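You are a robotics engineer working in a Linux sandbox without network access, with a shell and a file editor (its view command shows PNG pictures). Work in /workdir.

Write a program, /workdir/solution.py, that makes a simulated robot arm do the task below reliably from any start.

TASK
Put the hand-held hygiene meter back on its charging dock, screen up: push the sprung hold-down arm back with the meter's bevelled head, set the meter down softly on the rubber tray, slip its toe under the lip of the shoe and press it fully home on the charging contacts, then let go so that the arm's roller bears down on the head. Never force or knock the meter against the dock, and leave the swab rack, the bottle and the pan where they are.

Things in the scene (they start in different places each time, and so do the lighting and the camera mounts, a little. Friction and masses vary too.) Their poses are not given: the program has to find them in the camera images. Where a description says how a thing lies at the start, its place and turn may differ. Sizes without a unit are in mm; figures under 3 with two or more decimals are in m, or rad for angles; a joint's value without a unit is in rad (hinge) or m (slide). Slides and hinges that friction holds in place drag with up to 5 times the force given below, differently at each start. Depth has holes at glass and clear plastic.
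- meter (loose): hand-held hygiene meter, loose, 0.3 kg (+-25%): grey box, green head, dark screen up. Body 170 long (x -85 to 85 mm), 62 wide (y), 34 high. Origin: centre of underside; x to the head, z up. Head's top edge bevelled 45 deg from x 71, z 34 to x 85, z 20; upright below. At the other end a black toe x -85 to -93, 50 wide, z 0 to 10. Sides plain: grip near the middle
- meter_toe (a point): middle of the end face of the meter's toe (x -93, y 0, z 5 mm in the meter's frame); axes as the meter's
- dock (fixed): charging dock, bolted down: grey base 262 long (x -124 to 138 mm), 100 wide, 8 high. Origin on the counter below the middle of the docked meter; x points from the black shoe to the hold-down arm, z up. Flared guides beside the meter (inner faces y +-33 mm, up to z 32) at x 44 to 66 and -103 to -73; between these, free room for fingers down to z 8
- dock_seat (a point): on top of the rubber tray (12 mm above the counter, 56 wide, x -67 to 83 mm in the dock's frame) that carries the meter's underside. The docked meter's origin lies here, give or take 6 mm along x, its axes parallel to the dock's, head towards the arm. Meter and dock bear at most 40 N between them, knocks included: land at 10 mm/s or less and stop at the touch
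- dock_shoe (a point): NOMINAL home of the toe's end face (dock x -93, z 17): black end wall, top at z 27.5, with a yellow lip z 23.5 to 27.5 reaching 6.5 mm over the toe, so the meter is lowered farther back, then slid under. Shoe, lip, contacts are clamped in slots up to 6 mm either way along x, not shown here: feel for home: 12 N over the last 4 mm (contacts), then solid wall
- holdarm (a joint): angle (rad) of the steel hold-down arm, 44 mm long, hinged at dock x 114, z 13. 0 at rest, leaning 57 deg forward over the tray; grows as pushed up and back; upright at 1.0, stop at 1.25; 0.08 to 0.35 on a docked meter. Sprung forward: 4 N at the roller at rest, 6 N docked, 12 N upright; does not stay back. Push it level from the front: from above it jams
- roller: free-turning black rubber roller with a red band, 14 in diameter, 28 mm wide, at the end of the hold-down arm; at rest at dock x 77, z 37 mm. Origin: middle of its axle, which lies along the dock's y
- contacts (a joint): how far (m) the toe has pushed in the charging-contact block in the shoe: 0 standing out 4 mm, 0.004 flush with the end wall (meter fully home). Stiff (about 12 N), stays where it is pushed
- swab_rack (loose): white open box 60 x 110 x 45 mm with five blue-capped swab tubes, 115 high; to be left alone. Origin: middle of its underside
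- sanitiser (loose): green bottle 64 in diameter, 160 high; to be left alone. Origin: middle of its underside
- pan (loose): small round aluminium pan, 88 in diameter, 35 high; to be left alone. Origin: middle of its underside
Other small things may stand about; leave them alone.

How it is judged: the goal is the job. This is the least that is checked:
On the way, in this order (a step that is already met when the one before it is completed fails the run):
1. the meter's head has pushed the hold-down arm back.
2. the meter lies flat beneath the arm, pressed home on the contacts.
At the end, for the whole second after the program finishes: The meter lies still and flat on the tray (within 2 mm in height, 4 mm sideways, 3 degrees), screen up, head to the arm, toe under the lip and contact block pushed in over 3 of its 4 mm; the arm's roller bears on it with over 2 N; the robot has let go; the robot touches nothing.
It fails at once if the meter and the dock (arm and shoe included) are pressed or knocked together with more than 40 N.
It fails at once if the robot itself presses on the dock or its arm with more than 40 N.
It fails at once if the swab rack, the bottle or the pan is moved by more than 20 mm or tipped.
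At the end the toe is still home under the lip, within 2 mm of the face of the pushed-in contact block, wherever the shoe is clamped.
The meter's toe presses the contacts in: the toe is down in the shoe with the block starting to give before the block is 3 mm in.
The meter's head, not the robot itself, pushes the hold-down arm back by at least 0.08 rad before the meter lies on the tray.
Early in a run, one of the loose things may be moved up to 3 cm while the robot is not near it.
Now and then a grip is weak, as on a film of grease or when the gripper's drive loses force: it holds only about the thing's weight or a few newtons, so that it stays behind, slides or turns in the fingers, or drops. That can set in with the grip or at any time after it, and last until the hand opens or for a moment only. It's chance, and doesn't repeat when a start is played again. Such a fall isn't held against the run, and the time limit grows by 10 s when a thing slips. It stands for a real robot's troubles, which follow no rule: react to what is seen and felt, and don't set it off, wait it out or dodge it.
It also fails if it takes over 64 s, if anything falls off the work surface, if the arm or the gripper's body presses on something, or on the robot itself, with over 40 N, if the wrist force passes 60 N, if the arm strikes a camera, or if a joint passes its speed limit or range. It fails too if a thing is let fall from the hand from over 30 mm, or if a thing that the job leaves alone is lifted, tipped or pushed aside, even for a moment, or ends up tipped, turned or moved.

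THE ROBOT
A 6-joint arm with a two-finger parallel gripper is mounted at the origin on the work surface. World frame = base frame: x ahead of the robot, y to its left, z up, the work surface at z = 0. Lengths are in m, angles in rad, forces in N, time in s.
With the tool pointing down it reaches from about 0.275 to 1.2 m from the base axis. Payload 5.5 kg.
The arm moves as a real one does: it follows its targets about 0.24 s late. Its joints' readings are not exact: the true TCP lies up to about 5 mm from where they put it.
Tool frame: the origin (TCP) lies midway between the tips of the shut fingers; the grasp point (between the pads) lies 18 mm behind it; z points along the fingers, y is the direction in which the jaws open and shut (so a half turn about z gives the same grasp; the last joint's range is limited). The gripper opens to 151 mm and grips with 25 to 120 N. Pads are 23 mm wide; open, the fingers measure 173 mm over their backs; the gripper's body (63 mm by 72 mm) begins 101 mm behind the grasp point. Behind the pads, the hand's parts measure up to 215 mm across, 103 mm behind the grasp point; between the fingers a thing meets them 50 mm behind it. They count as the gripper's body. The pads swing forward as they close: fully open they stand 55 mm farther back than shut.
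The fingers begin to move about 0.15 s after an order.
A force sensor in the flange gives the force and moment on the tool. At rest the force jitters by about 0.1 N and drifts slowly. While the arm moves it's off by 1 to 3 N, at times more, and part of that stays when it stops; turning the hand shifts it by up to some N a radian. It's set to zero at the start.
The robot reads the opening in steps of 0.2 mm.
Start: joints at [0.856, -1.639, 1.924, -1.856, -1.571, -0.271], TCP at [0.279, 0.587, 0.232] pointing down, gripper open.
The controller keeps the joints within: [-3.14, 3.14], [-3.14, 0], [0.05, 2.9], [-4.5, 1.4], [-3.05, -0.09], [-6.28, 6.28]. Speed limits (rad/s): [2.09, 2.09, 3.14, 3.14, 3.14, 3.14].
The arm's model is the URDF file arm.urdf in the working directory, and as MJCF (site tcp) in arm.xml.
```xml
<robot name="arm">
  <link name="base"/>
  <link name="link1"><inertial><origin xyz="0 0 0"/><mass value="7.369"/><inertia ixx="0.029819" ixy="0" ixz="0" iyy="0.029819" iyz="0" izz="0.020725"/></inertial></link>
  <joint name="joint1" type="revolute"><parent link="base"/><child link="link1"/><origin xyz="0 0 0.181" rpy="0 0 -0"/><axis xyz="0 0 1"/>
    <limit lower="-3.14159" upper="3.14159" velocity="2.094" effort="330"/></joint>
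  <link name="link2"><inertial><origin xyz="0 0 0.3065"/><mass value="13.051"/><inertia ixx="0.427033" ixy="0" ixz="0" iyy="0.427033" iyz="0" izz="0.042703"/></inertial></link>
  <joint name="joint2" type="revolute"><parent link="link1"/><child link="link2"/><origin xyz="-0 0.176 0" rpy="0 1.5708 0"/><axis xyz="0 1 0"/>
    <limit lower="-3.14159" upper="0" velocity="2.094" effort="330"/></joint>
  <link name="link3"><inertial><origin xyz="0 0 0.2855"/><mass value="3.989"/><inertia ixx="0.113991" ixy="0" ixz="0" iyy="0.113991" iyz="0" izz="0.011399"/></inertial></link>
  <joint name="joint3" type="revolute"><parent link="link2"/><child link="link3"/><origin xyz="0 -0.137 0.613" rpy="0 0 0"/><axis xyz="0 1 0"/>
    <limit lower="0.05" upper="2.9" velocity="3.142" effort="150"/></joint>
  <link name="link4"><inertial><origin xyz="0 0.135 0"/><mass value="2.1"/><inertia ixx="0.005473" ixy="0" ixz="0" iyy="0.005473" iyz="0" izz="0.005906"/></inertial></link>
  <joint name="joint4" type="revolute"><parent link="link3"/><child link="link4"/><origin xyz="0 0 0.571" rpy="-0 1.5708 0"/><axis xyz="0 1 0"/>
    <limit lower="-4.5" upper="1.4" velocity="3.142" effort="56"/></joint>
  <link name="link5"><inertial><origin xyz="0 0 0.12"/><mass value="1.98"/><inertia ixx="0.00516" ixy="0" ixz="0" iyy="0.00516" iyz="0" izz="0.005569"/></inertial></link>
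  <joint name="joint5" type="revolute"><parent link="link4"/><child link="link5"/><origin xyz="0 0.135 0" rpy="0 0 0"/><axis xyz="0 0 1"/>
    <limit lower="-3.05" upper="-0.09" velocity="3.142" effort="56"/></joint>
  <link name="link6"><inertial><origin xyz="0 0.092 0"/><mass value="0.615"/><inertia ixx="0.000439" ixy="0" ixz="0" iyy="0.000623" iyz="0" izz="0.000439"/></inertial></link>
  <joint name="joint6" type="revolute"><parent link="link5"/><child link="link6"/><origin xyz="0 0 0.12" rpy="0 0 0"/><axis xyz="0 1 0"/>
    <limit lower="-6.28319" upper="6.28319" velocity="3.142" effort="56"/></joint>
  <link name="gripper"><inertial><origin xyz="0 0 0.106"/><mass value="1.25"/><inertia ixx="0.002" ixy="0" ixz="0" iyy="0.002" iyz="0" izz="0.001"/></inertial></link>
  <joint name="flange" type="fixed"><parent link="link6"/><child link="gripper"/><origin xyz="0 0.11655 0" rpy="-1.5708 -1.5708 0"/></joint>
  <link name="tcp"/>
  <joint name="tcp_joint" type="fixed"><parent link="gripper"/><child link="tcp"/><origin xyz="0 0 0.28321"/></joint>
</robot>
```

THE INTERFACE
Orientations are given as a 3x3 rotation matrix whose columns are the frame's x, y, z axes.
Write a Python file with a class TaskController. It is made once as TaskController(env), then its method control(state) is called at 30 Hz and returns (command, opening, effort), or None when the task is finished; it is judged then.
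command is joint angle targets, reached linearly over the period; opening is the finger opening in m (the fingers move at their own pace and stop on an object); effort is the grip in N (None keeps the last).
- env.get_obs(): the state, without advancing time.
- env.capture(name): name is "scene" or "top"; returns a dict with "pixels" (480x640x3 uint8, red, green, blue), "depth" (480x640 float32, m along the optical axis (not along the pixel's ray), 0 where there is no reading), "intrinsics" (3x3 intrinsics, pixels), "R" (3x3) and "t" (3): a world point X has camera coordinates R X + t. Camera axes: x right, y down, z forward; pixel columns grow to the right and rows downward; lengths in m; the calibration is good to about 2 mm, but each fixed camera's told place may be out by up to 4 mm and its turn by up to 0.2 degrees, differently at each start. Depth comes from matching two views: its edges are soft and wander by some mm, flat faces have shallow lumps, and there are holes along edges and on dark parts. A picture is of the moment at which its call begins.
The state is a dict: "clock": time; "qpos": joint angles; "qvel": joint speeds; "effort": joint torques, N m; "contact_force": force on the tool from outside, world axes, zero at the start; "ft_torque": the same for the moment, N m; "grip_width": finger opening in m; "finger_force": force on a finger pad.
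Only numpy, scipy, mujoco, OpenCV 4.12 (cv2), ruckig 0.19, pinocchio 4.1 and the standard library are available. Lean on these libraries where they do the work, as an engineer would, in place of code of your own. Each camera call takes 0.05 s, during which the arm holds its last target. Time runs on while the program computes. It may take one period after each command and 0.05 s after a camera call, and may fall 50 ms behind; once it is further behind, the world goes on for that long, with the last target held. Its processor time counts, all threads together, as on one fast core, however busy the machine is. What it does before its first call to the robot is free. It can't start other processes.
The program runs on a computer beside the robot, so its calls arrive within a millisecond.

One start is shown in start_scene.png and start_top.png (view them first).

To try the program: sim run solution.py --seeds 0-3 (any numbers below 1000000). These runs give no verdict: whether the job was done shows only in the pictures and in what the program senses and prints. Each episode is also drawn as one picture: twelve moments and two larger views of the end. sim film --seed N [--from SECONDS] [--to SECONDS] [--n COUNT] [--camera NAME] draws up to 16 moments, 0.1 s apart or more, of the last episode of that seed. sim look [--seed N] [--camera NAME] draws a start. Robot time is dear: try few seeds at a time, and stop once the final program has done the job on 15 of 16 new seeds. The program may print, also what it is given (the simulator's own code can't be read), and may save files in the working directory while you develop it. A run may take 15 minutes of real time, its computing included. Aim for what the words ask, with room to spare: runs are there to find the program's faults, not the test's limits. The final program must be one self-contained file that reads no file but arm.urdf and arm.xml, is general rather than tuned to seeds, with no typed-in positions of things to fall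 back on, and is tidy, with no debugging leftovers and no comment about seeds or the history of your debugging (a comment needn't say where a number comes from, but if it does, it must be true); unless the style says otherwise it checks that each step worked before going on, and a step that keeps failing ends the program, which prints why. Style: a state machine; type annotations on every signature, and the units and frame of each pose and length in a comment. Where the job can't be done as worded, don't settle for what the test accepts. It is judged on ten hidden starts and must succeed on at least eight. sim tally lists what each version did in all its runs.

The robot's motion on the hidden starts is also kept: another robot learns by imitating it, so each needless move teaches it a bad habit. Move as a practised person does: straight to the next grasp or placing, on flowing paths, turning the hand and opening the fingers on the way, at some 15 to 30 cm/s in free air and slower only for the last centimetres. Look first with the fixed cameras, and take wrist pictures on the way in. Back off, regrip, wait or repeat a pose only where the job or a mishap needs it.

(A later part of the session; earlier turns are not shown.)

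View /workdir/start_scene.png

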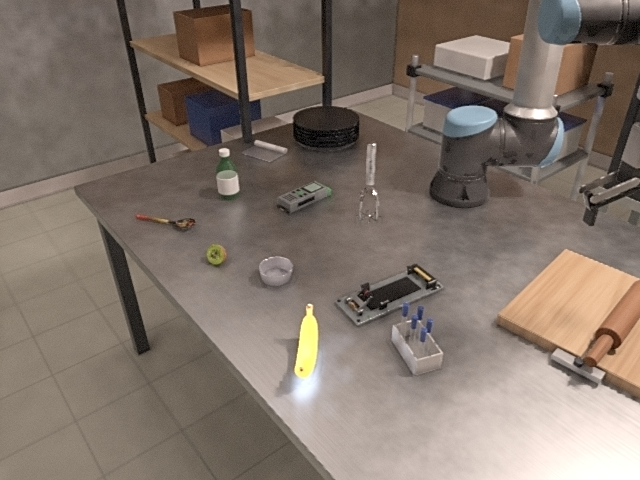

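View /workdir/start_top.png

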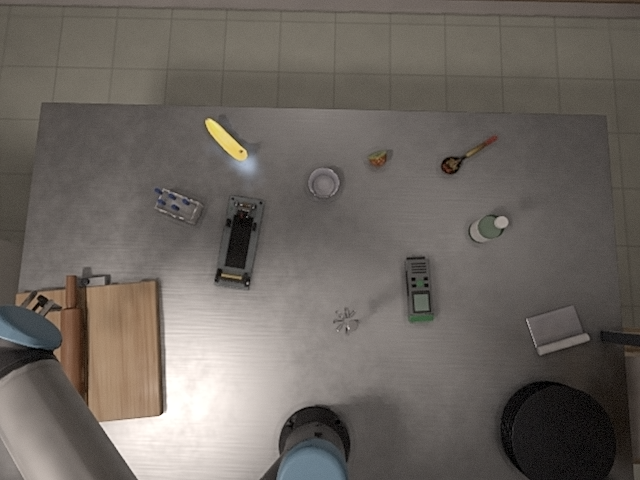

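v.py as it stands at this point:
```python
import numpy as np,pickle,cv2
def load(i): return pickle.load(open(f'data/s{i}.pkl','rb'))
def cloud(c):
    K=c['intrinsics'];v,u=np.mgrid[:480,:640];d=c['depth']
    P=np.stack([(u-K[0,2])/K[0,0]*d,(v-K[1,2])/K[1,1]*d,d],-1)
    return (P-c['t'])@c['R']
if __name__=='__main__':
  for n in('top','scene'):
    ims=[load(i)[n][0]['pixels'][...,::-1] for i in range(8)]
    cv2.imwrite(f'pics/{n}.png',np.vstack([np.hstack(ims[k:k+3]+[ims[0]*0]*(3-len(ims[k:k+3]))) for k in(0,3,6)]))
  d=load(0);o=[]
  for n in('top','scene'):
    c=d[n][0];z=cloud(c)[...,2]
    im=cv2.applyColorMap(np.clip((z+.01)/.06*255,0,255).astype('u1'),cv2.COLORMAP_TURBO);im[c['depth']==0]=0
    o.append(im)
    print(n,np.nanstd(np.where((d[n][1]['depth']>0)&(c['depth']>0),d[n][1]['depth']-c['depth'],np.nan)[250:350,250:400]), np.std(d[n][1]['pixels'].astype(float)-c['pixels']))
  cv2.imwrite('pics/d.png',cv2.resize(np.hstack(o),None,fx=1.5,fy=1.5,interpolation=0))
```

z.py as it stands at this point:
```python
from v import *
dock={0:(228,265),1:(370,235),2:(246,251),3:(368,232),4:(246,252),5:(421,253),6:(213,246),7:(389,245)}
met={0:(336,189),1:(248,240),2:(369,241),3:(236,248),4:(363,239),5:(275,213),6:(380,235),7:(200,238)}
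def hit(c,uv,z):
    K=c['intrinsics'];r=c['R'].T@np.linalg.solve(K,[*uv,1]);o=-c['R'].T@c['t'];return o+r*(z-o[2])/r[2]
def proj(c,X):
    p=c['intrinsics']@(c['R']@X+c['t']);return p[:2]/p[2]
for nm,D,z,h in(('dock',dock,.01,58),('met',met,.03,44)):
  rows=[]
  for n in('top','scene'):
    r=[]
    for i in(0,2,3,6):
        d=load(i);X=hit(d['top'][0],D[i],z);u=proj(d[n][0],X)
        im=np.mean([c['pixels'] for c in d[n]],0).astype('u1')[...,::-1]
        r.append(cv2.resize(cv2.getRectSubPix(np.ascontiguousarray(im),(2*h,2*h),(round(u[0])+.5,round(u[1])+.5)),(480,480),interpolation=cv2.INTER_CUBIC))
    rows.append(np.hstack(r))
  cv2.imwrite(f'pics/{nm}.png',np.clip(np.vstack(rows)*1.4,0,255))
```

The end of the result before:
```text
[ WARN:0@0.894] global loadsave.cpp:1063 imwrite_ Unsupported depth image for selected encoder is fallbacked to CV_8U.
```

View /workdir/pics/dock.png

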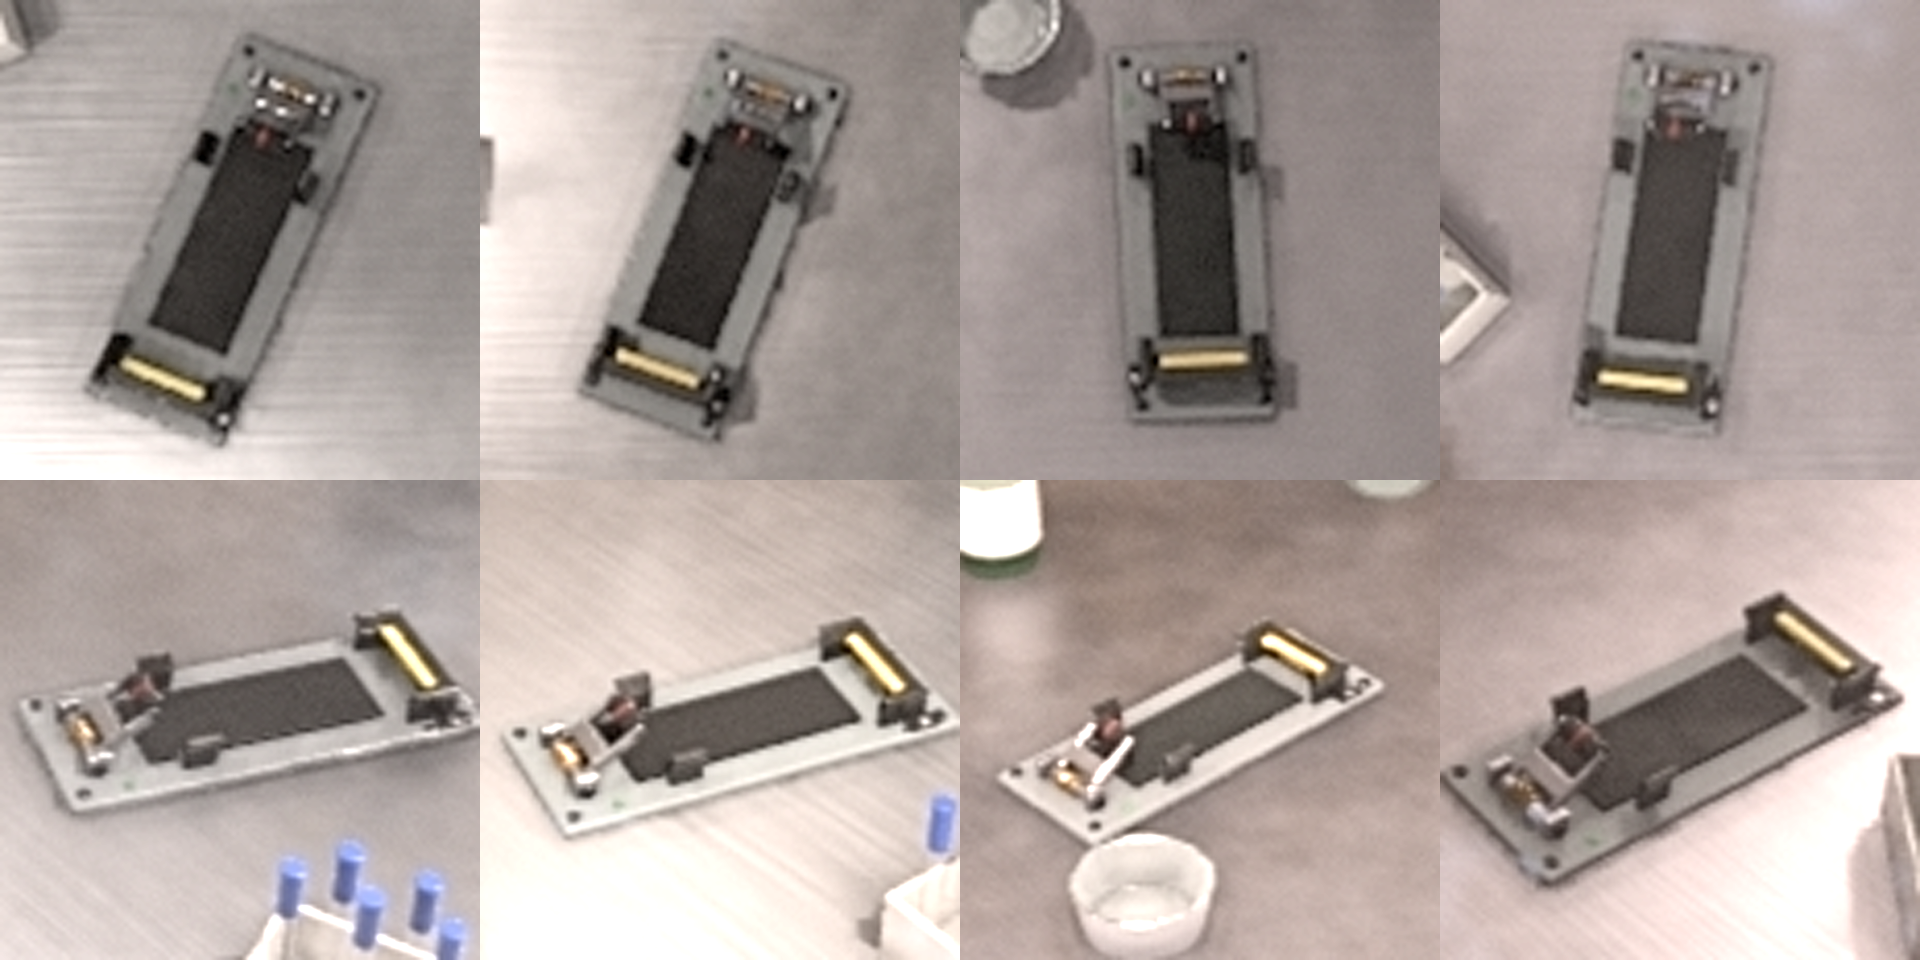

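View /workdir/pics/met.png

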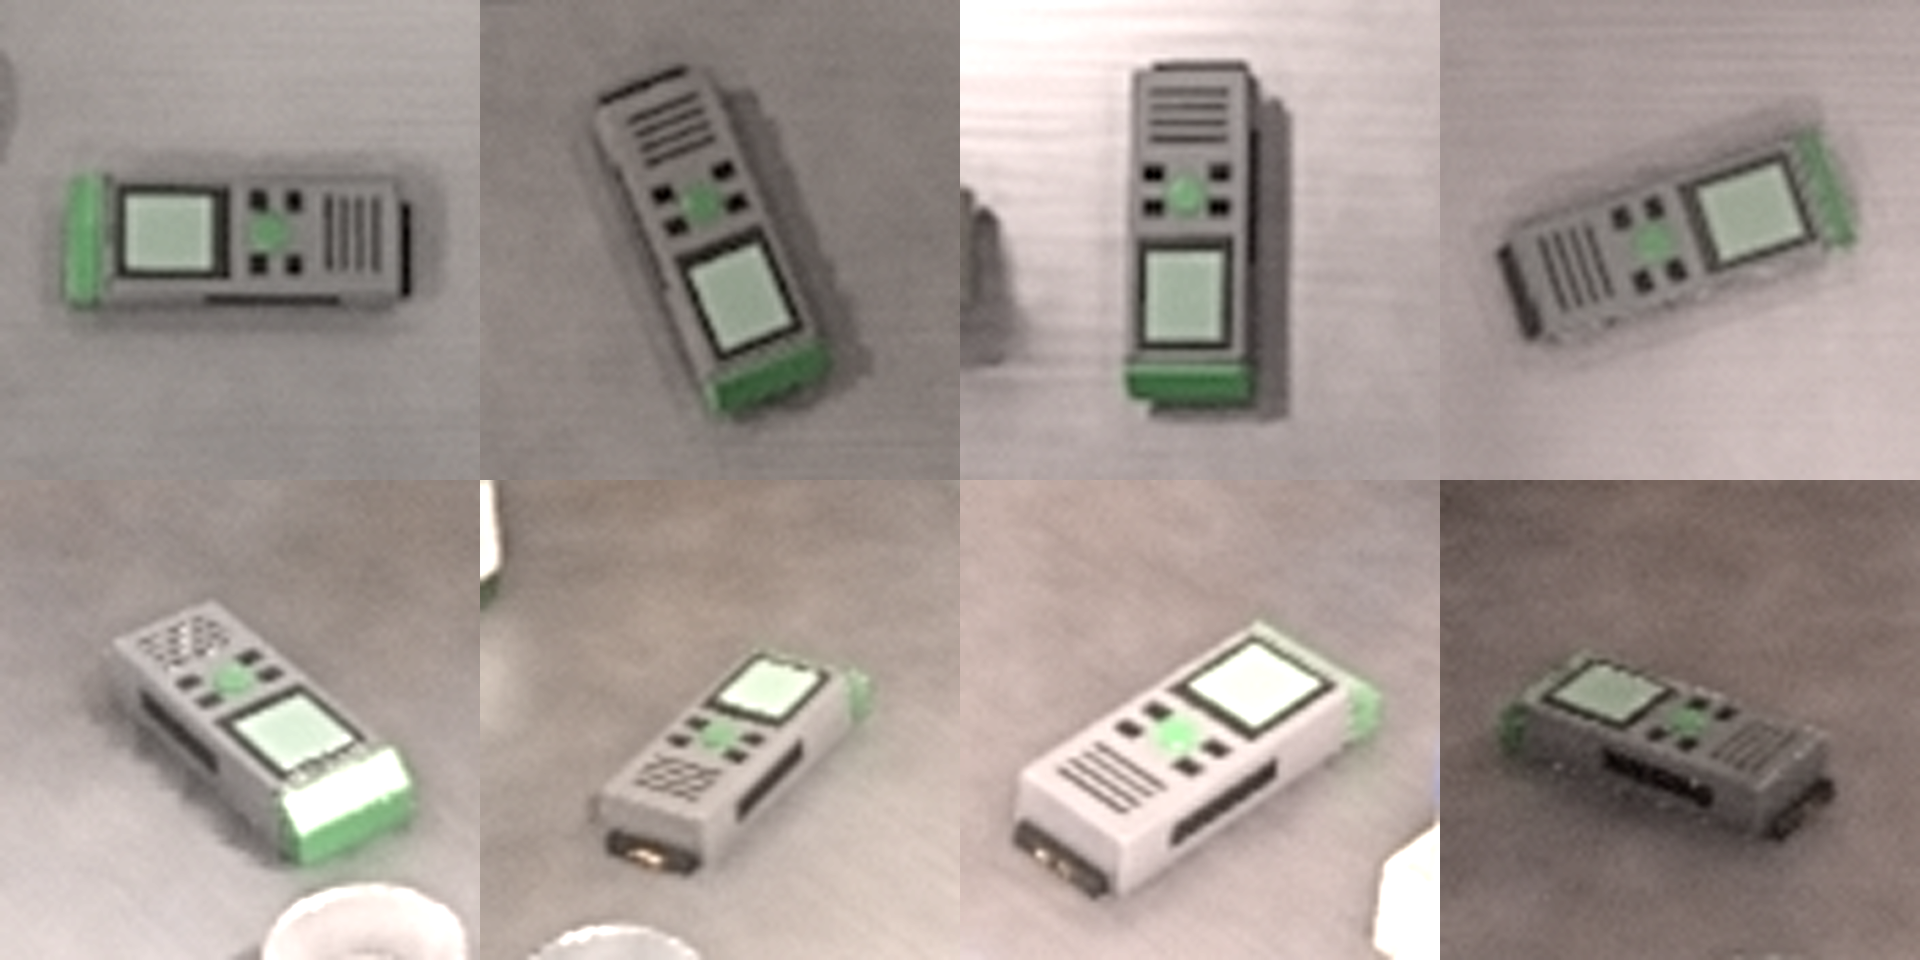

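```bash
cd /workdir; cat > tex.py <<'E'
from v import *
from z import hit,dock,met
def ortho(c,im,pose,z,xs,ys):
    X,Y=np.meshgrid(xs,ys);cs,sn=np.cos(pose[2]),np.sin(pose[2])
    P=np.stack([pose[0]+cs*X-sn*Y,pose[1]+sn*X+cs*Y,X*0+z],-1)
    p=(P@c['R'].T+c['t'])@c['intrinsics'].T
    return cv2.remap(im,(p[...,0]/p[...,2]).astype('f4'),(p[...,1]/p[...,2]).astype('f4'),cv2.INTER_CUBIC)
from scipy.optimize import minimize
my={0:90,1:-130,2:-160,3:180,4:-62,5:-33,6:-72,7:65};dy={0:-22,1:20,2:-17,3:2,4:-20,5:-4,6:-4,7:-10}
out=[]
for nm,D,Y,z,L,W,l,w in(('m',met,my,.034,.11,.045,(-.08,.068),.028),('d',dock,dy,.012,.15,.065,(-.075,.04),.04)):
    xs=np.arange(-L,L+1e-6,.0005);ys=np.arange(-W,W+1e-6,.0005)
    C=[load(i)['top'] for i in range(8)];I=[np.mean([k['pixels'] for k in c],0).astype('f4') for c in C];G=[im.mean(2) for im in I]
    P=[np.array([*hit(C[i][0],D[i],z)[:2],np.radians(Y[i])]) for i in range(8)]
    x2=np.arange(*l,.001);y2=np.arange(-w,w+1e-6,.001)
    def nrm(a): a=a-a.mean();return a/a.std()
    T=nrm(ortho(C[0][0],G[0],P[0],z,x2,y2))
    for it in range(4):
        T=(T+T[::-1])/2;Tb=cv2.GaussianBlur(T,(0,0),[4,2,.5,.5][it])
        for i in range(8):
            f=lambda d:-(nrm(cv2.GaussianBlur(ortho(C[i][0],G[i],P[i]+d*[.001,.001,.01],z,x2,y2),(0,0),[4,2,.5,.5][it]))*Tb).mean()
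            r=minimize(f,np.zeros(3),method='Nelder-Mead',options=dict(initial_simplex=np.vstack([np.zeros(3),np.eye(3)*3]),xatol=.01));P[i]=P[i]+r.x*[.001,.001,.01]
        T=np.mean([nrm(ortho(C[i][0],G[i],P[i],z,x2,y2)) for i in range(8)],0)
    print(np.round(P,4).tolist())
    for zz in ([z] if nm=='m' else [z,.0275]):
      A=np.mean([ortho(C[i][0],I[i],P[i],zz,xs,ys) for i in range(8)],0)
      np.save(f'data/tex{nm}{zz}.npy',A)
      im=cv2.resize(np.clip(A*1.5,0,255).astype('u1')[...,::-1],None,fx=3,fy=3)
      for x in range(-int(L*100),int(L*100)+1):
        u=int((x/100+L)*6000+1);cv2.line(im,(u,0),(u,12),(0,0,255));cv2.putText(im,str(x*10),(u-12,25),0,.4,(0,0,255))
      for y in range(-int(W*100),int(W*100)+1):
        u=int((y/100+W)*6000+1);cv2.line(im,(0,u),(12,u),(0,0,255));cv2.putText(im,str(y*10),(14,u+4),0,.4,(0,0,255))
      out.append(np.pad(im,((0,0),(0,1803-im.shape[1]),(0,0))))
cv2.imwrite('pics/tex.png',np.vstack(out))
E
python3 tex.py
```

View /workdir/pics/tex.png

```text
[[0.7057, -0.0594, 1.5567], [0.5608, 0.205, -2.2939], [0.5611, -0.1506, -2.7547], [0.5164, 0.2543, 3.1681], [0.5657, -0.1145, -1.0299], [0.6327, 0.1225, -0.5458], [0.5813, -0.1843, -1.2492], [0.5608, 0.3513, 1.2088]]
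[[0.4948, 0.2454, -0.3909], [0.5773, -0.1473, 0.3579], [0.53, 0.1977, -0.3272], [0.5748, -0.1195, 0.0653], [0.5364, 0.2202, -0.339], [0.515, -0.2973, -0.1763], [0.5506, 0.2922, -0.0983], [0.5556, -0.1843, -0.2169]]
[ WARN:0@1.067] global loadsave.cpp:1063 imwrite_ Unsupported depth image for selected encoder is fallbacked to CV_8U.
```

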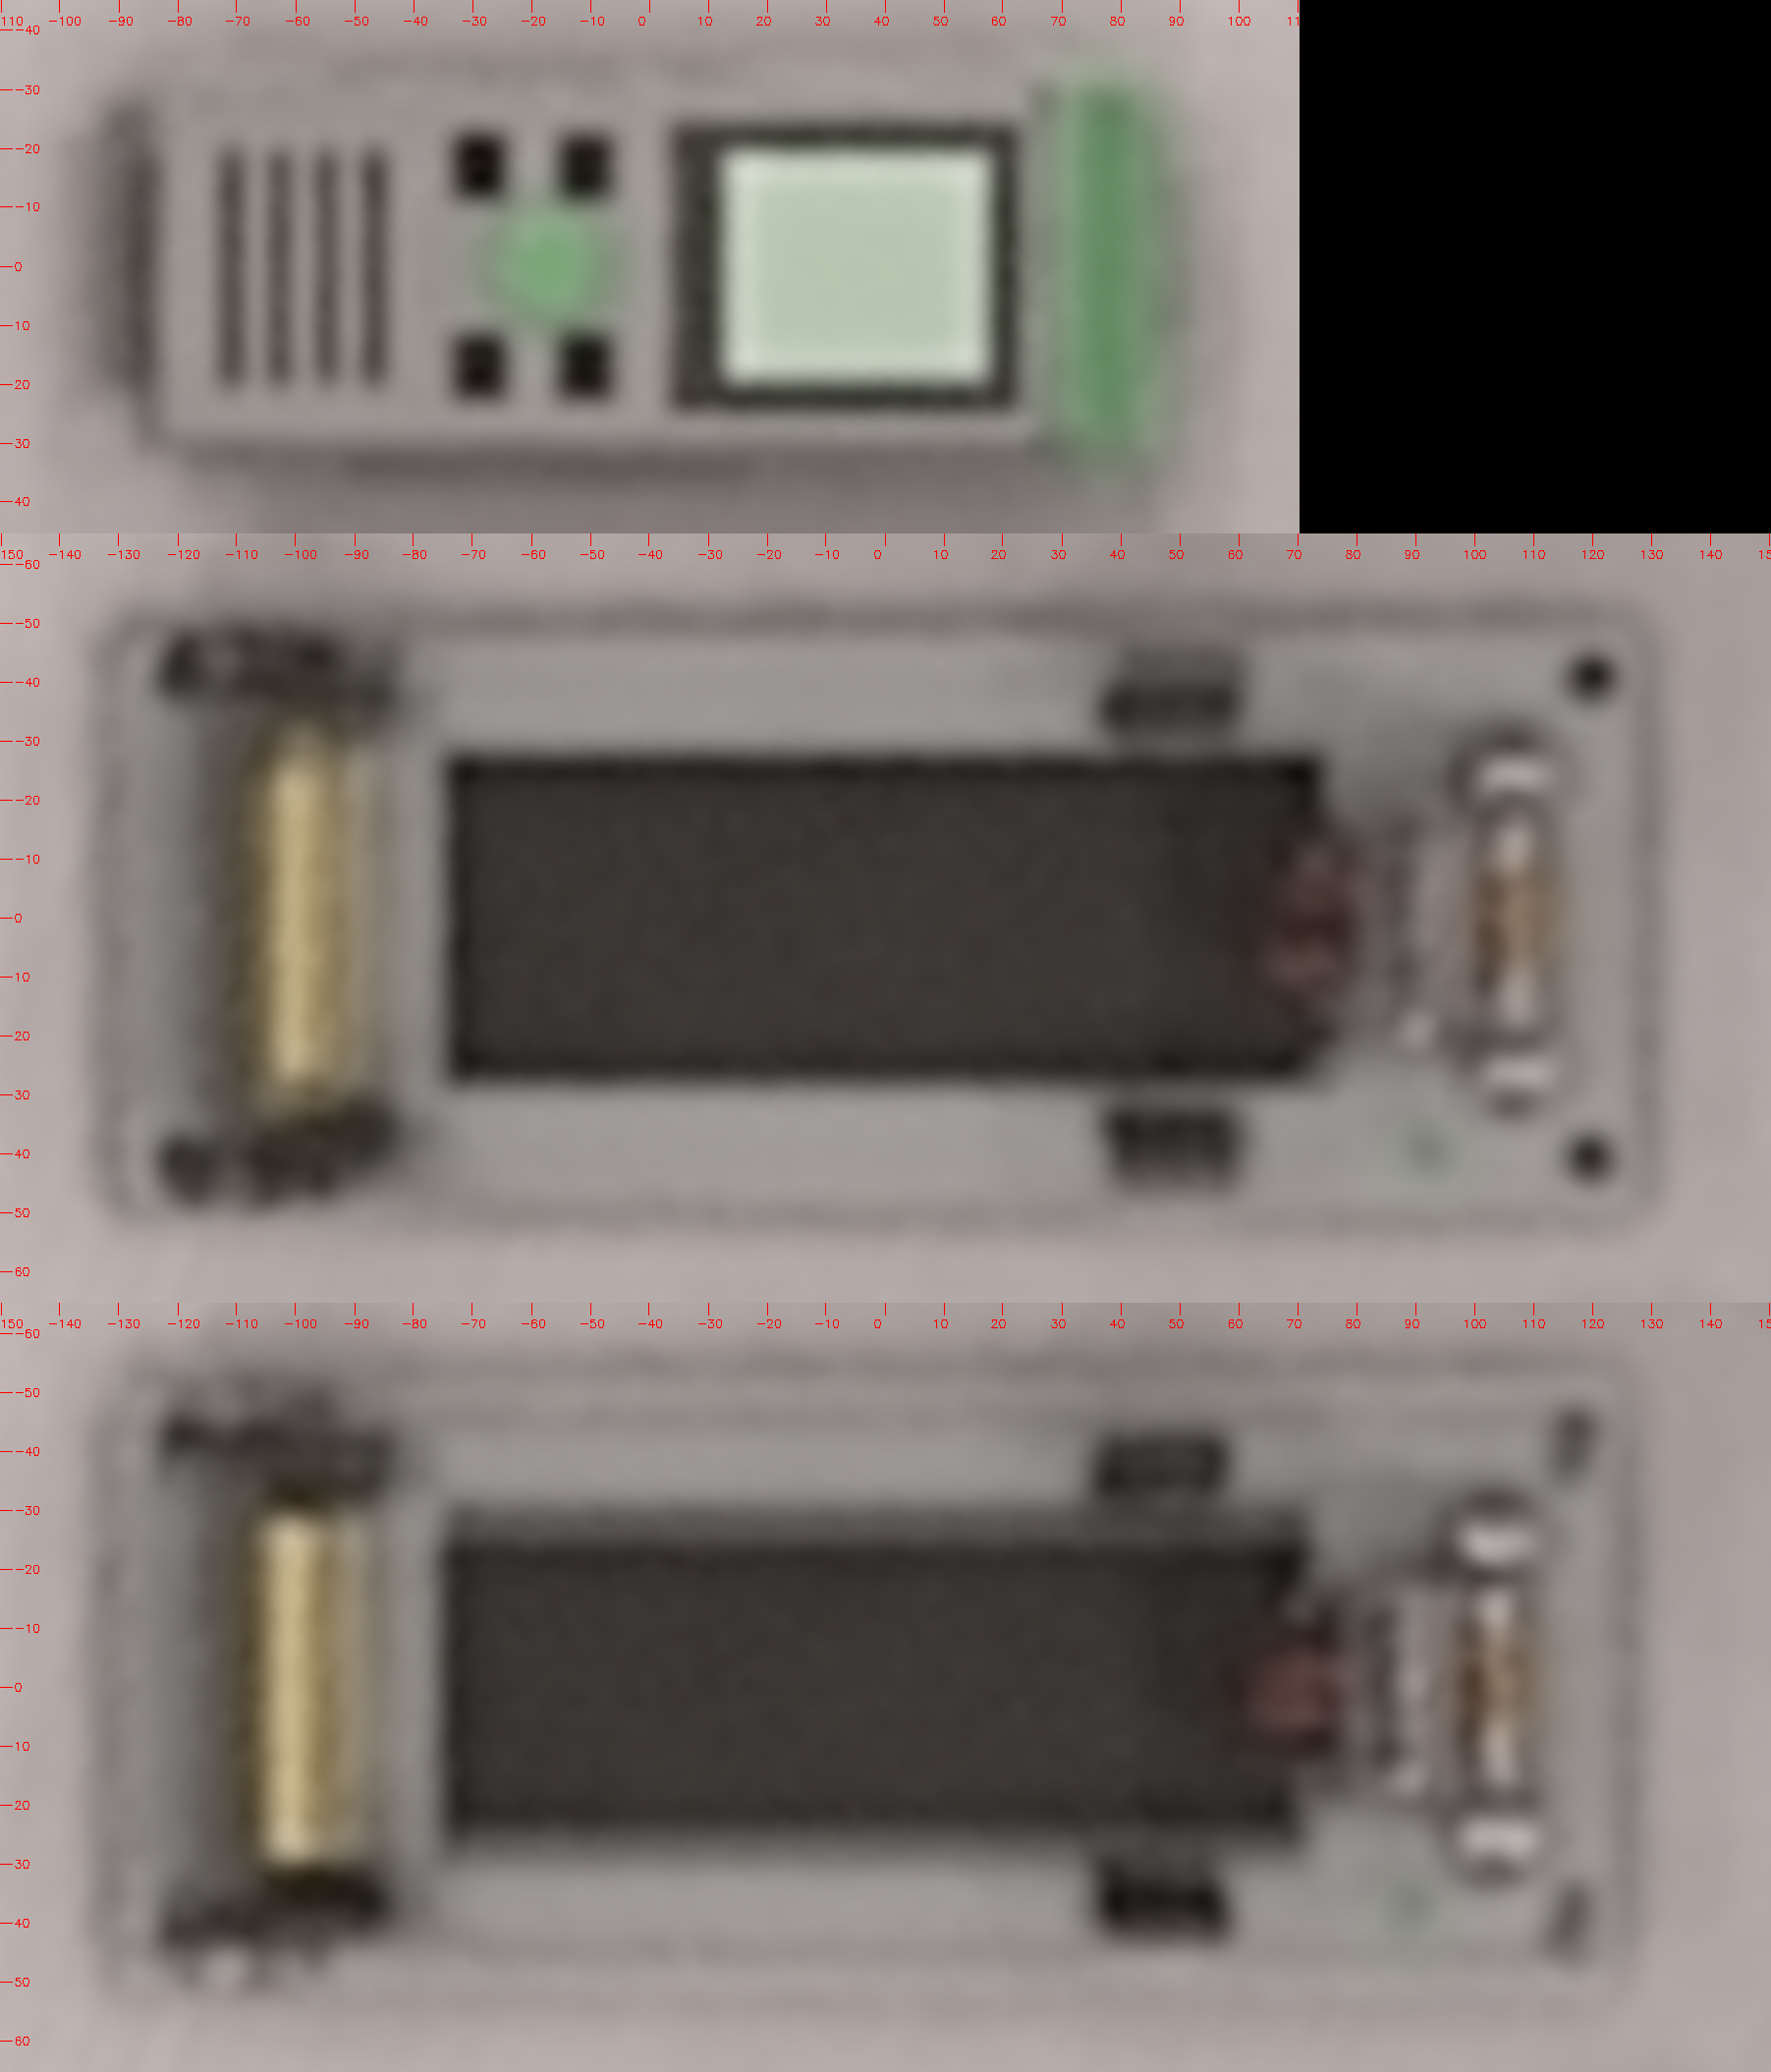

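```bash
cd /workdir; cat > p1.py <<'E'
"""Dock the hygiene meter: pick it up, push the hold-down arm back, set it down, press it home.

Units are m, rad, N and s unless a comment says mm. Frames:
  world  robot base; z up, counter at z = 0
  dock   on the counter below the docked meter; x from the shoe to the hold-down arm
  meter  centre of the meter's underside; x towards its head
A pose is the vector (x, y, z, yaw, pitch, roll), in the world frame unless stated otherwise.
"""
from __future__ import annotations

from collections import deque
from dataclasses import dataclass
from enum import Enum, auto
from pathlib import Path
from typing import Any, Callable, Generator

import cv2
import numpy as np
import pinocchio as pin
from ruckig import InputParameter, OutputParameter, Ruckig, Synchronization
from scipy.ndimage import map_coordinates
from scipy.optimize import least_squares

cv2.setNumThreads(1)

Array = np.ndarray
MM = 1e-3
DT = 1 / 30
X, Y, Z, YAW, PITCH, ROLL = range(6)


# ---------------------------------------------------------------- geometry

def pose_of(x: float = 0, y: float = 0, z: float = 0, yaw: float = 0) -> Array:
    """A level pose (m, rad)."""
    return np.array([x, y, z, yaw, 0.0, 0.0])


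def to_se3(pose: Array) -> pin.SE3:
    return pin.SE3(pin.rpy.rpyToMatrix(pose[ROLL], pose[PITCH], pose[YAW]), pose[:3].copy())


def to_pose(frame: pin.SE3) -> Array:
    return np.concatenate([frame.translation, pin.rpy.matrixToRpy(frame.rotation)[::-1]])


def compose(base: Array, local: Array) -> Array:
    """The pose `local`, given in the frame `base`, in the frame that `base` is given in."""
    return to_pose(to_se3(base) * to_se3(local))


def relative(base: Array, pose: Array) -> Array:
    """`pose` in the frame `base`."""
    return to_pose(to_se3(base).actInv(to_se3(pose)))


def place(pose: Array, points: Array) -> Array:
    """Points (n x 3, m) given in the frame `pose`, in the world frame."""
    return points @ to_se3(pose).rotation.T + pose[:3]


def wrap(angle: float, period: float = 2 * np.pi) -> float:
    return (angle + period / 2) % period - period / 2


# ---------------------------------------------------------------- vision

class View:
    """One picture with its camera model."""

    def __init__(self, shot: dict[str, Array], shift: Array) -> None:
        """`shift` (m, world) corrects the camera's told place."""
        self.pixels, self.depth = shot["pixels"], shot["depth"]
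        self.K, self.R = shot["intrinsics"], shot["R"]
        self.eye = shift - self.R.T @ shot["t"]  # m, world
        self.grey = cv2.GaussianBlur(
            cv2.cvtColor(self.pixels, cv2.COLOR_RGB2GRAY).astype(np.float32), (0, 0), 0.5)

    def project(self, points: Array) -> tuple[Array, Array]:
        """Pixel (row, column) and depth (m) of world points (n x 3, m)."""
        p = (points - self.eye) @ (self.K @ self.R).T
        return p[:, 1::-1].T / p[:, 2], p[:, 2]

    def sample(self, points: Array) -> Array:
        return map_coordinates(self.grey, self.project(points)[0], order=1, mode="nearest")

    def unhidden(self, points: Array) -> Array:
        """Which world points (n x 3, m) have nothing in front of them, going by the depth."""
        pixel, depth = self.project(points)
        nearest = cv2.erode(np.where(self.depth > 0, self.depth, np.float32(9)), np.ones((3, 3)))
        seen = map_coordinates(nearest, pixel, order=0)
        return (seen > depth - 0.035) & (seen < 9)

    def cloud(self) -> Array:
        """World points (n x 3, m), without those at the edges of holes and depth steps."""
        step = cv2.morphologyEx(self.depth, cv2.MORPH_GRADIENT, np.ones((2, 2)))
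        rows, cols = np.nonzero((self.depth > 0) & (step < 0.02))
        rays = np.stack([cols, rows, np.ones_like(rows)], 1) @ np.linalg.inv(self.K).T @ self.R
        return self.eye + rays * self.depth[rows, cols, None]

    def plan(self, corner: Array, cell: float, size: int) -> Array:
        """The picture laid flat on the xy plane of the pose `corner`, at `cell` m per pixel."""
        axes = to_se3(corner).rotation[:, :2] * cell
        homography = self.K @ self.R @ np.column_stack([axes, corner[:3] - self.eye])
        return cv2.warpPerspective(self.grey, homography, (size, size),
                                   flags=cv2.INTER_LINEAR | cv2.WARP_INVERSE_MAP)


Box = tuple[float, float, float, float, float, float, float]  # mm: x0 x1 y0 y1 z0 z1, then grey
Patch = tuple[float, float, float, float]  # mm: x0 x1 y0 y1


@dataclass(frozen=True)
class Look:
    """What a thing looks like from above; mm in its own frame, grey 1 for its housing."""
    plane: float  # height of the plane in which pictures are compared
    outline: Patch  # area used to search for it
    patches: tuple[Patch, ...]  # areas used for the exact fit
    boxes: tuple[Box, ...]  # markings and parts, painted in this order

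    def paint(self, slant: Array, blur: float) -> Array:
        """The outline area at 1 mm per pixel, seen along `slant` (xy shift per unit height)."""
        x0, x1, y0, y1 = self.outline
        fine = 3
        canvas = np.ones((int(y1 - y0) * fine, int(x1 - x0) * fine), np.float32)
        for box in self.boxes:
            corners = np.array([(np.array([x - x0, y - y0]) - slant * (z - self.plane)) * fine - 0.5
                                for x in box[0:2] for y in box[2:4] for z in box[4:6]])
            hull = cv2.convexHull(np.round(corners * 16).astype(np.int32))
            cv2.fillConvexPoly(canvas, hull, box[6], shift=4)
        small = cv2.resize(canvas, None, fx=1 / fine, fy=1 / fine, interpolation=cv2.INTER_AREA)
        return cv2.GaussianBlur(small, (0, 0), blur)

    def expect(self, view: View, pose: Array, blur: float) -> tuple[Array, Array]:
        """Sample points (n x 3, m, own frame) that `view` can see, and their expected grey."""
        eye = to_se3(pose).actInv(view.eye)
        image = self.paint(eye[:2] / eye[2], blur)
        xy = np.vstack([np.mgrid[x0:x1:2, y0:y1:2].reshape(2, -1).T
                        for x0, x1, y0, y1 in self.patches])
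        grey = image[xy[:, 1] - self.outline[2], xy[:, 0] - self.outline[0]]
        points = np.column_stack([xy + 0.5, np.full(len(xy), self.plane)]) * MM
        seen = view.unhidden(place(pose, points))
        return points[seen], grey[seen]


def both_sides(x0: float, x1: float, y0: float, y1: float, z0: float, z1: float,
               grey: float) -> tuple[Box, Box]:
    """A box (mm) and its mirror image in y."""
    return (x0, x1, y0, y1, z0, z1, grey), (x0, x1, -y1, -y0, z0, z1, grey)


# The markings were measured in rectified pictures of the top camera.
METER_LOOK = Look(34, (-80, 68, -28, 28), ((-78, 66, -27, 28),), (
    *((x - 1, x + 1, -20, 20, 34, 34, 0.2) for x in (-72, -64, -56, -48)),  # grille
    *both_sides(-34, -26, 12, 22, 34, 34, 0.2), *both_sides(-16, -8, 12, 22, 34, 34, 0.2),  # keys
    (3, 61.5, -24, 24, 34, 34, 0.25), (11.5, 56.5, -20, 20, 34, 34, 1.28)))  # bezel, screen
DOCK_LOOK = Look(10, (-120, 136, -48, 48), ((-74, 36, -40, 41), (120, 135, -47, -34),
                                           (120, 135, 35, 48)), (
    (-67, 83, -28, 28, 8, 12, 0.35),  # tray
    *both_sides(124, 130, 38, 44, 8, 10, 0.3),  # bolts
    (-104, -89, -33, 33, 8, 27.5, 0.35), (-93, -86.5, -30, 30, 27.5, 27.5, 1.4),  # shoe, lip
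    *both_sides(44, 66, 33, 38, 8, 32, 0.35), *both_sides(-103, -73, 33, 38, 8, 32, 0.35)))  # guides


@dataclass
class Sighting:
    pose: Array  # m, rad, world
    match: float  # correlation of picture and model, 1 at best
    share: float  # how much of the model was in sight, summed over the views


def standardised(values: Array) -> Array:
    return (values - values.mean()) / (values.std() + 1e-9)


def fit(look: Look, views: list[View], guess: Array, free: tuple[int, ...],
        blurs: tuple[float, ...] = (3.0, 1.7)) -> Sighting:
    """Refine the `free` entries of the pose `guess` until the model matches the pictures."""
    unit = np.array([MM, MM, MM, 0.01, 0.02, 0.04])[list(free)]  # steps of about 1 mm on the thing
    total = sum(len(range(x0, x1, 2)) * len(range(y0, y1, 2)) for x0, x1, y0, y1 in look.patches)
    pose = guess.copy()
    for blur in blurs:
        parts = [(view, *look.expect(view, pose, blur)) for view in views]
        parts = [(view, points, standardised(grey)) for view, points, grey in parts
                 if len(points) > 0.15 * total]
        if not parts:
            return Sighting(guess, 0.0, 0.0)

        def moved(step: Array) -> Array:
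            trial = pose.copy()
            trial[list(free)] += step * unit
            return trial

        def mismatch(step: Array) -> Array:
            return np.concatenate([standardised(view.sample(place(moved(step), points))) - grey
                                   for view, points, grey in parts])

        result = least_squares(mismatch, np.zeros(len(free)), loss="soft_l1", f_scale=0.4,
                               x_scale=2.0, ftol=1e-3, max_nfev=12)
        pose = moved(result.x)
    return Sighting(pose, 1 - np.mean(result.fun ** 2) / 2, len(result.fun) / total)


def search(look: Look, view: View, centre: Array, reach: float, yaws: Array) -> list[Array]:
    """Best-matching level poses within `reach` m of the pose `centre`, one per yaw, best first."""
    cell = 4  # mm
    template = cv2.resize(look.paint(np.zeros(2), 2.0), None, fx=1 / cell, fy=1 / cell,
                          interpolation=cv2.INTER_AREA)
    half = int(reach / MM / cell) + template.shape[1] // 2 + 3
    found = []
    for yaw in yaws:
        corner = compose(pose_of(*centre[:3], yaw),
                         pose_of(-half * cell * MM, -half * cell * MM, look.plane * MM))
        scores = cv2.matchTemplate(view.plan(corner, cell * MM, 2 * half), template,
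                                   cv2.TM_CCOEFF_NORMED)
        _, score, _, (col, row) = cv2.minMaxLoc(scores)
        origin = np.array([(col - 0.5) * cell - look.outline[0],
                           (row - 0.5) * cell - look.outline[2], -look.plane]) * MM
        found.append((score, compose(corner, pose_of(*origin))))
    return [pose for _, pose in sorted(found, key=lambda item: -item[0])]


def shoe_shift(view: View, dock: Array) -> float | None:
    """How far (m, dock x) the shoe is clamped from its nominal place; None without a yellow lip."""
    xs, ys = np.arange(-106, -73.9, 0.25), np.arange(-24, 25, 2.0)  # mm, dock
    points = np.stack(np.meshgrid(xs, ys, [27.5], indexing="ij"), -1).reshape(-1, 3) * MM
    pixel = view.project(place(dock, points))[0]
    red, green, blue = (map_coordinates(view.pixels[..., channel], pixel, float, order=1)
                        .reshape(len(xs), -1).mean(1) for channel in range(3))
    yellow = (red + green) / 2 - blue
    if np.ptp(yellow) < 12:
        return None
    near = np.abs(xs - xs[yellow.argmax()]) < 7
    weight = np.clip(green - 0.65 * green[near].max(), 0, None) * near
    return (np.average(xs, weights=weight) + 89.75) * MM
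E
cat > t1.py <<'E'
from p1 import *
from v import load
import time
np.set_printoptions(precision=2,suppress=True,linewidth=200)
S=np.array([1e3,1e3,1e3,57.3,57.3,57.3])
for i in range(8):
    d=load(i);top=View(d['top'][0],np.zeros(3));sc=View(d['scene'][0],np.zeros(3))
    for look in(DOCK_LOOK,METER_LOOK):
        t=time.process_time();c=search(look,top,pose_of(.55,0),.5,np.radians(np.arange(0,360,8)));t1=time.process_time()
        r=[fit(look,[top],p,(X,Y,YAW)) for p in c[:4]];t2=time.process_time()
        b=max(r,key=lambda s:s.match)
        b2=fit(look,[View(d['top'][1],np.zeros(3))],b.pose,(X,Y,YAW))
        s=fit(look,[sc],search(look,sc,b.pose,.016,[b.pose[YAW]])[0],(X,Y,YAW))
        print(i,b.pose[[0,1,3]]*S[[0,1,3]],np.array([k.match for k in r]),round(b.share,2),'rep',((b2.pose-b.pose)*S)[[0,1,3]],'scene',((s.pose-b.pose)*S)[[0,1,3]],round(s.match,2),round(s.share,2),'%.3f %.3f'%(t1-t,(t2-t1)/4), (np.array([shoe_shift(top,b.pose),shoe_shift(sc,s.pose)])*1e3 if look is DOCK_LOOK else ''))
E
OMP_NUM_THREADS=1 OPENBLAS_NUM_THREADS=1 python3 t1.py
```

```text
0 [487.96 248.66 -22.35] [0.   0.   0.98 0.98] 1.0 rep [-0.01  0.04  0.02] scene [-12.5   -2.97  -0.06] 0.98 1.0 0.180 0.020 [-5.1  -5.23]
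0 [705.85 -58.32  89.23] [0.   0.   0.97 0.  ] 1.0 rep [-0.01  0.03  0.01] scene [-11.47  -4.39   0.53] 0.91 1.0 0.208 0.008 
1 [ 569.9  -150.56   20.57] [0.   0.98 0.98 0.82] 1.0 rep [ 0.01  0.01 -0.02] scene [ 7.33 -5.36  0.01] 0.96 1.0 0.183 0.027 [-2.64 -2.43]
1 [ 559.99  204.33 -131.41] [0.   0.96 0.96 0.  ] 1.0 rep [ 0.   -0.01 -0.  ] scene [ 6.09 -7.02 -0.13] 0.93 1.0 0.163 0.012 
2 [522.56 200.53 -18.86] [0.   0.99 0.99 0.99] 1.0 rep [ 0.01 -0.02  0.02] scene [-2.77  7.49  0.  ] 0.99 1.0 0.189 0.022 [0.07 0.3 ]
2 [ 560.07 -150.81 -157.85] [0.97 0.97 0.   0.97] 1.0 rep [-0.01 -0.03  0.01] scene [-2.77 10.82  0.68] 0.89 1.0 0.204 0.025 
3 [ 567.11 -120.33    3.67] [0.   0.96 0.96 0.96] 1.0 rep [ 0.01 -0.03  0.01] scene [ 1.69  3.36 -0.09] 0.96 1.0 0.193 0.025 [6.1  6.13]
3 [515.24 254.39 181.61] [0.96 0.96 0.58 0.54] 1.0 rep [ 0.03  0.02 -0.01] scene [   0.24    1.62 -359.62] 0.96 1.0 0.156 0.025 
4 [529.32 223.22 -19.33] [0.   0.   0.96 0.96] 1.0 rep [ 0.01 -0.01 -0.02] scene [ 2.54 -9.14  0.74] 0.86 1.0 0.167 0.015 [ 4.94 -6.85]
4 [ 566.11 -115.47  -58.97] [0.   0.   0.   0.96] 1.0 rep [ 0.   -0.02  0.01] scene [ -7.23 -11.19  -0.69] 0.84 1.0 0.156 0.007 
5 [ 507.05 -296.38  -10.08] [0.98 0.   0.   0.98] 1.0 rep [-0.05  0.01 -0.  ] scene [  0.32 -10.25  -0.01] 0.95 1.0 0.179 0.015 [-2.22 -3.13]
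5 [633.52 121.84 -31.31] [0.97 0.97 0.97 0.67] 1.0 rep [ 0.01  0.01 -0.02] scene [-1.29 -7.16 -0.31] 0.95 0.99 0.189 0.030 
6 [542.87 293.47  -5.57] [0.   0.   0.98 0.98] 1.0 rep [-0.05  0.02 -0.01] scene [ 4.58  0.66 -0.38] 0.98 1.0 0.185 0.016 [-5.35 -5.04]
6 [ 581.51 -185.41  -71.58] [0.95 0.95 0.95 0.15] 1.0 rep [-0.02  0.   -0.02] scene [ 5.09  0.38 -1.01] 0.86 1.0 0.163 0.023 
7 [ 548.16 -183.02  -12.53] [0.   0.   0.98 0.98] 1.0 rep [ 0.08 -0.02 -0.01] scene [-8.3   2.   -0.48] 0.97 1.0 0.179 0.016 [-3.17 -3.24]
7 [561.39 352.19  69.31] [0.95 0.   0.   0.95] 1.0 rep [ 0.02 -0.02  0.01] scene [-7.91  2.41  0.28] 0.96 1.0 0.152 0.012
```

```bash
cd /workdir; cat > t2.py <<'E'
from p1 import *
from v import load
np.set_printoptions(precision=2,suppress=True,linewidth=200)
S=np.array([1e3,1e3,1e3,57.3,57.3,57.3])
D=[[487.96,248.66,-22.35],[569.9,-150.56,20.57],[522.56,200.53,-18.86],[567.11,-120.33,3.67],[529.32,223.22,-19.33],[507.05,-296.38,-10.08],[542.87,293.47,-5.57],[548.16,-183.02,-12.53]]
ims=[]
for i in range(8):
    d=load(i);res=[]
    for n in('top','scene'):
        v=View(d[n][0],np.zeros(3));P=v.cloud()
        P=P[(abs(P[:,2])<.015)&(P[:,0]>.25)&(P[:,0]<.85)&(abs(P[:,1])<.5)]
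        A=np.c_[P[:,0]-.55,P[:,1],np.ones(len(P))];k=np.ones(len(P),bool)
        for _ in range(5):
            c=np.linalg.lstsq(A[k],P[k,2])[0];k=abs(A@c-P[:,2])<.005
        p0=pose_of(D[i][0]/1e3,D[i][1]/1e3,0,np.radians(D[i][2]))
        a=fit(DOCK_LOOK,[v],search(DOCK_LOOK,v,p0,.016,[p0[3]])[0],(X,Y,YAW))
        if n=='scene':
            g=v.plan(compose(a.pose,pose_of(-.15,-.15,.01)),.001,300)[90:210];ims.append(cv2.resize(np.clip(g*1.3,0,255),None,fx=2.5,fy=2.5))
        v.eye=v.eye-[0,0,c@[p0[0]-.55,p0[1],1]]
        b=fit(DOCK_LOOK,[v],search(DOCK_LOOK,v,p0,.016,[p0[3]])[0],(X,Y,YAW))
        res.append((c*1e3,a.pose,b.pose))
    print(i,res[0][0],res[1][0],(res[1][1]-res[0][1])[:2]*1e3,(res[1][2]-res[0][2])[:2]*1e3)
cv2.imwrite('pics/a.png',np.hstack([np.vstack(ims[:4]),np.vstack(ims[4:])]).astype('u1'))
E
python3 t2.py
```

View /workdir/pics/a.png

```text
0 [1.17 1.44 3.34] [-2.87  2.9   2.59] [-12.49  -2.98] [-8.82  0.45]
1 [-1.63  2.92 -4.17] [-0.54  0.35 -6.62] [ 7.31 -5.37] [  0.96 -13.19]
2 [2.39 0.22 6.13] [ 0.1   0.99 -2.48] [-2.77  7.49] [-4.33  6.57]
3 [ 0.35 -3.02  3.31] [-0.25 -1.11 -0.72] [1.71 3.36] [1.73 2.26]
4 [ 0.22  1.94 -7.13] [-3.89 -1.88  4.8 ] [ 2.5  -9.13] [ 5.22 -6.55]
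5 [-0.8   0.77 -4.72] [-2.33 -1.91  1.7 ] [  0.32 -10.24] [ 2.16 -5.61]
6 [ 1.26 -1.31  0.35] [0.01 1.45 0.91] [4.59 0.66] [5.75 1.59]
7 [ 3.35 -0.59 -1.76] [-2.51 -1.75  2.77] [-8.33  2.01] [-5.77  6.27]
```

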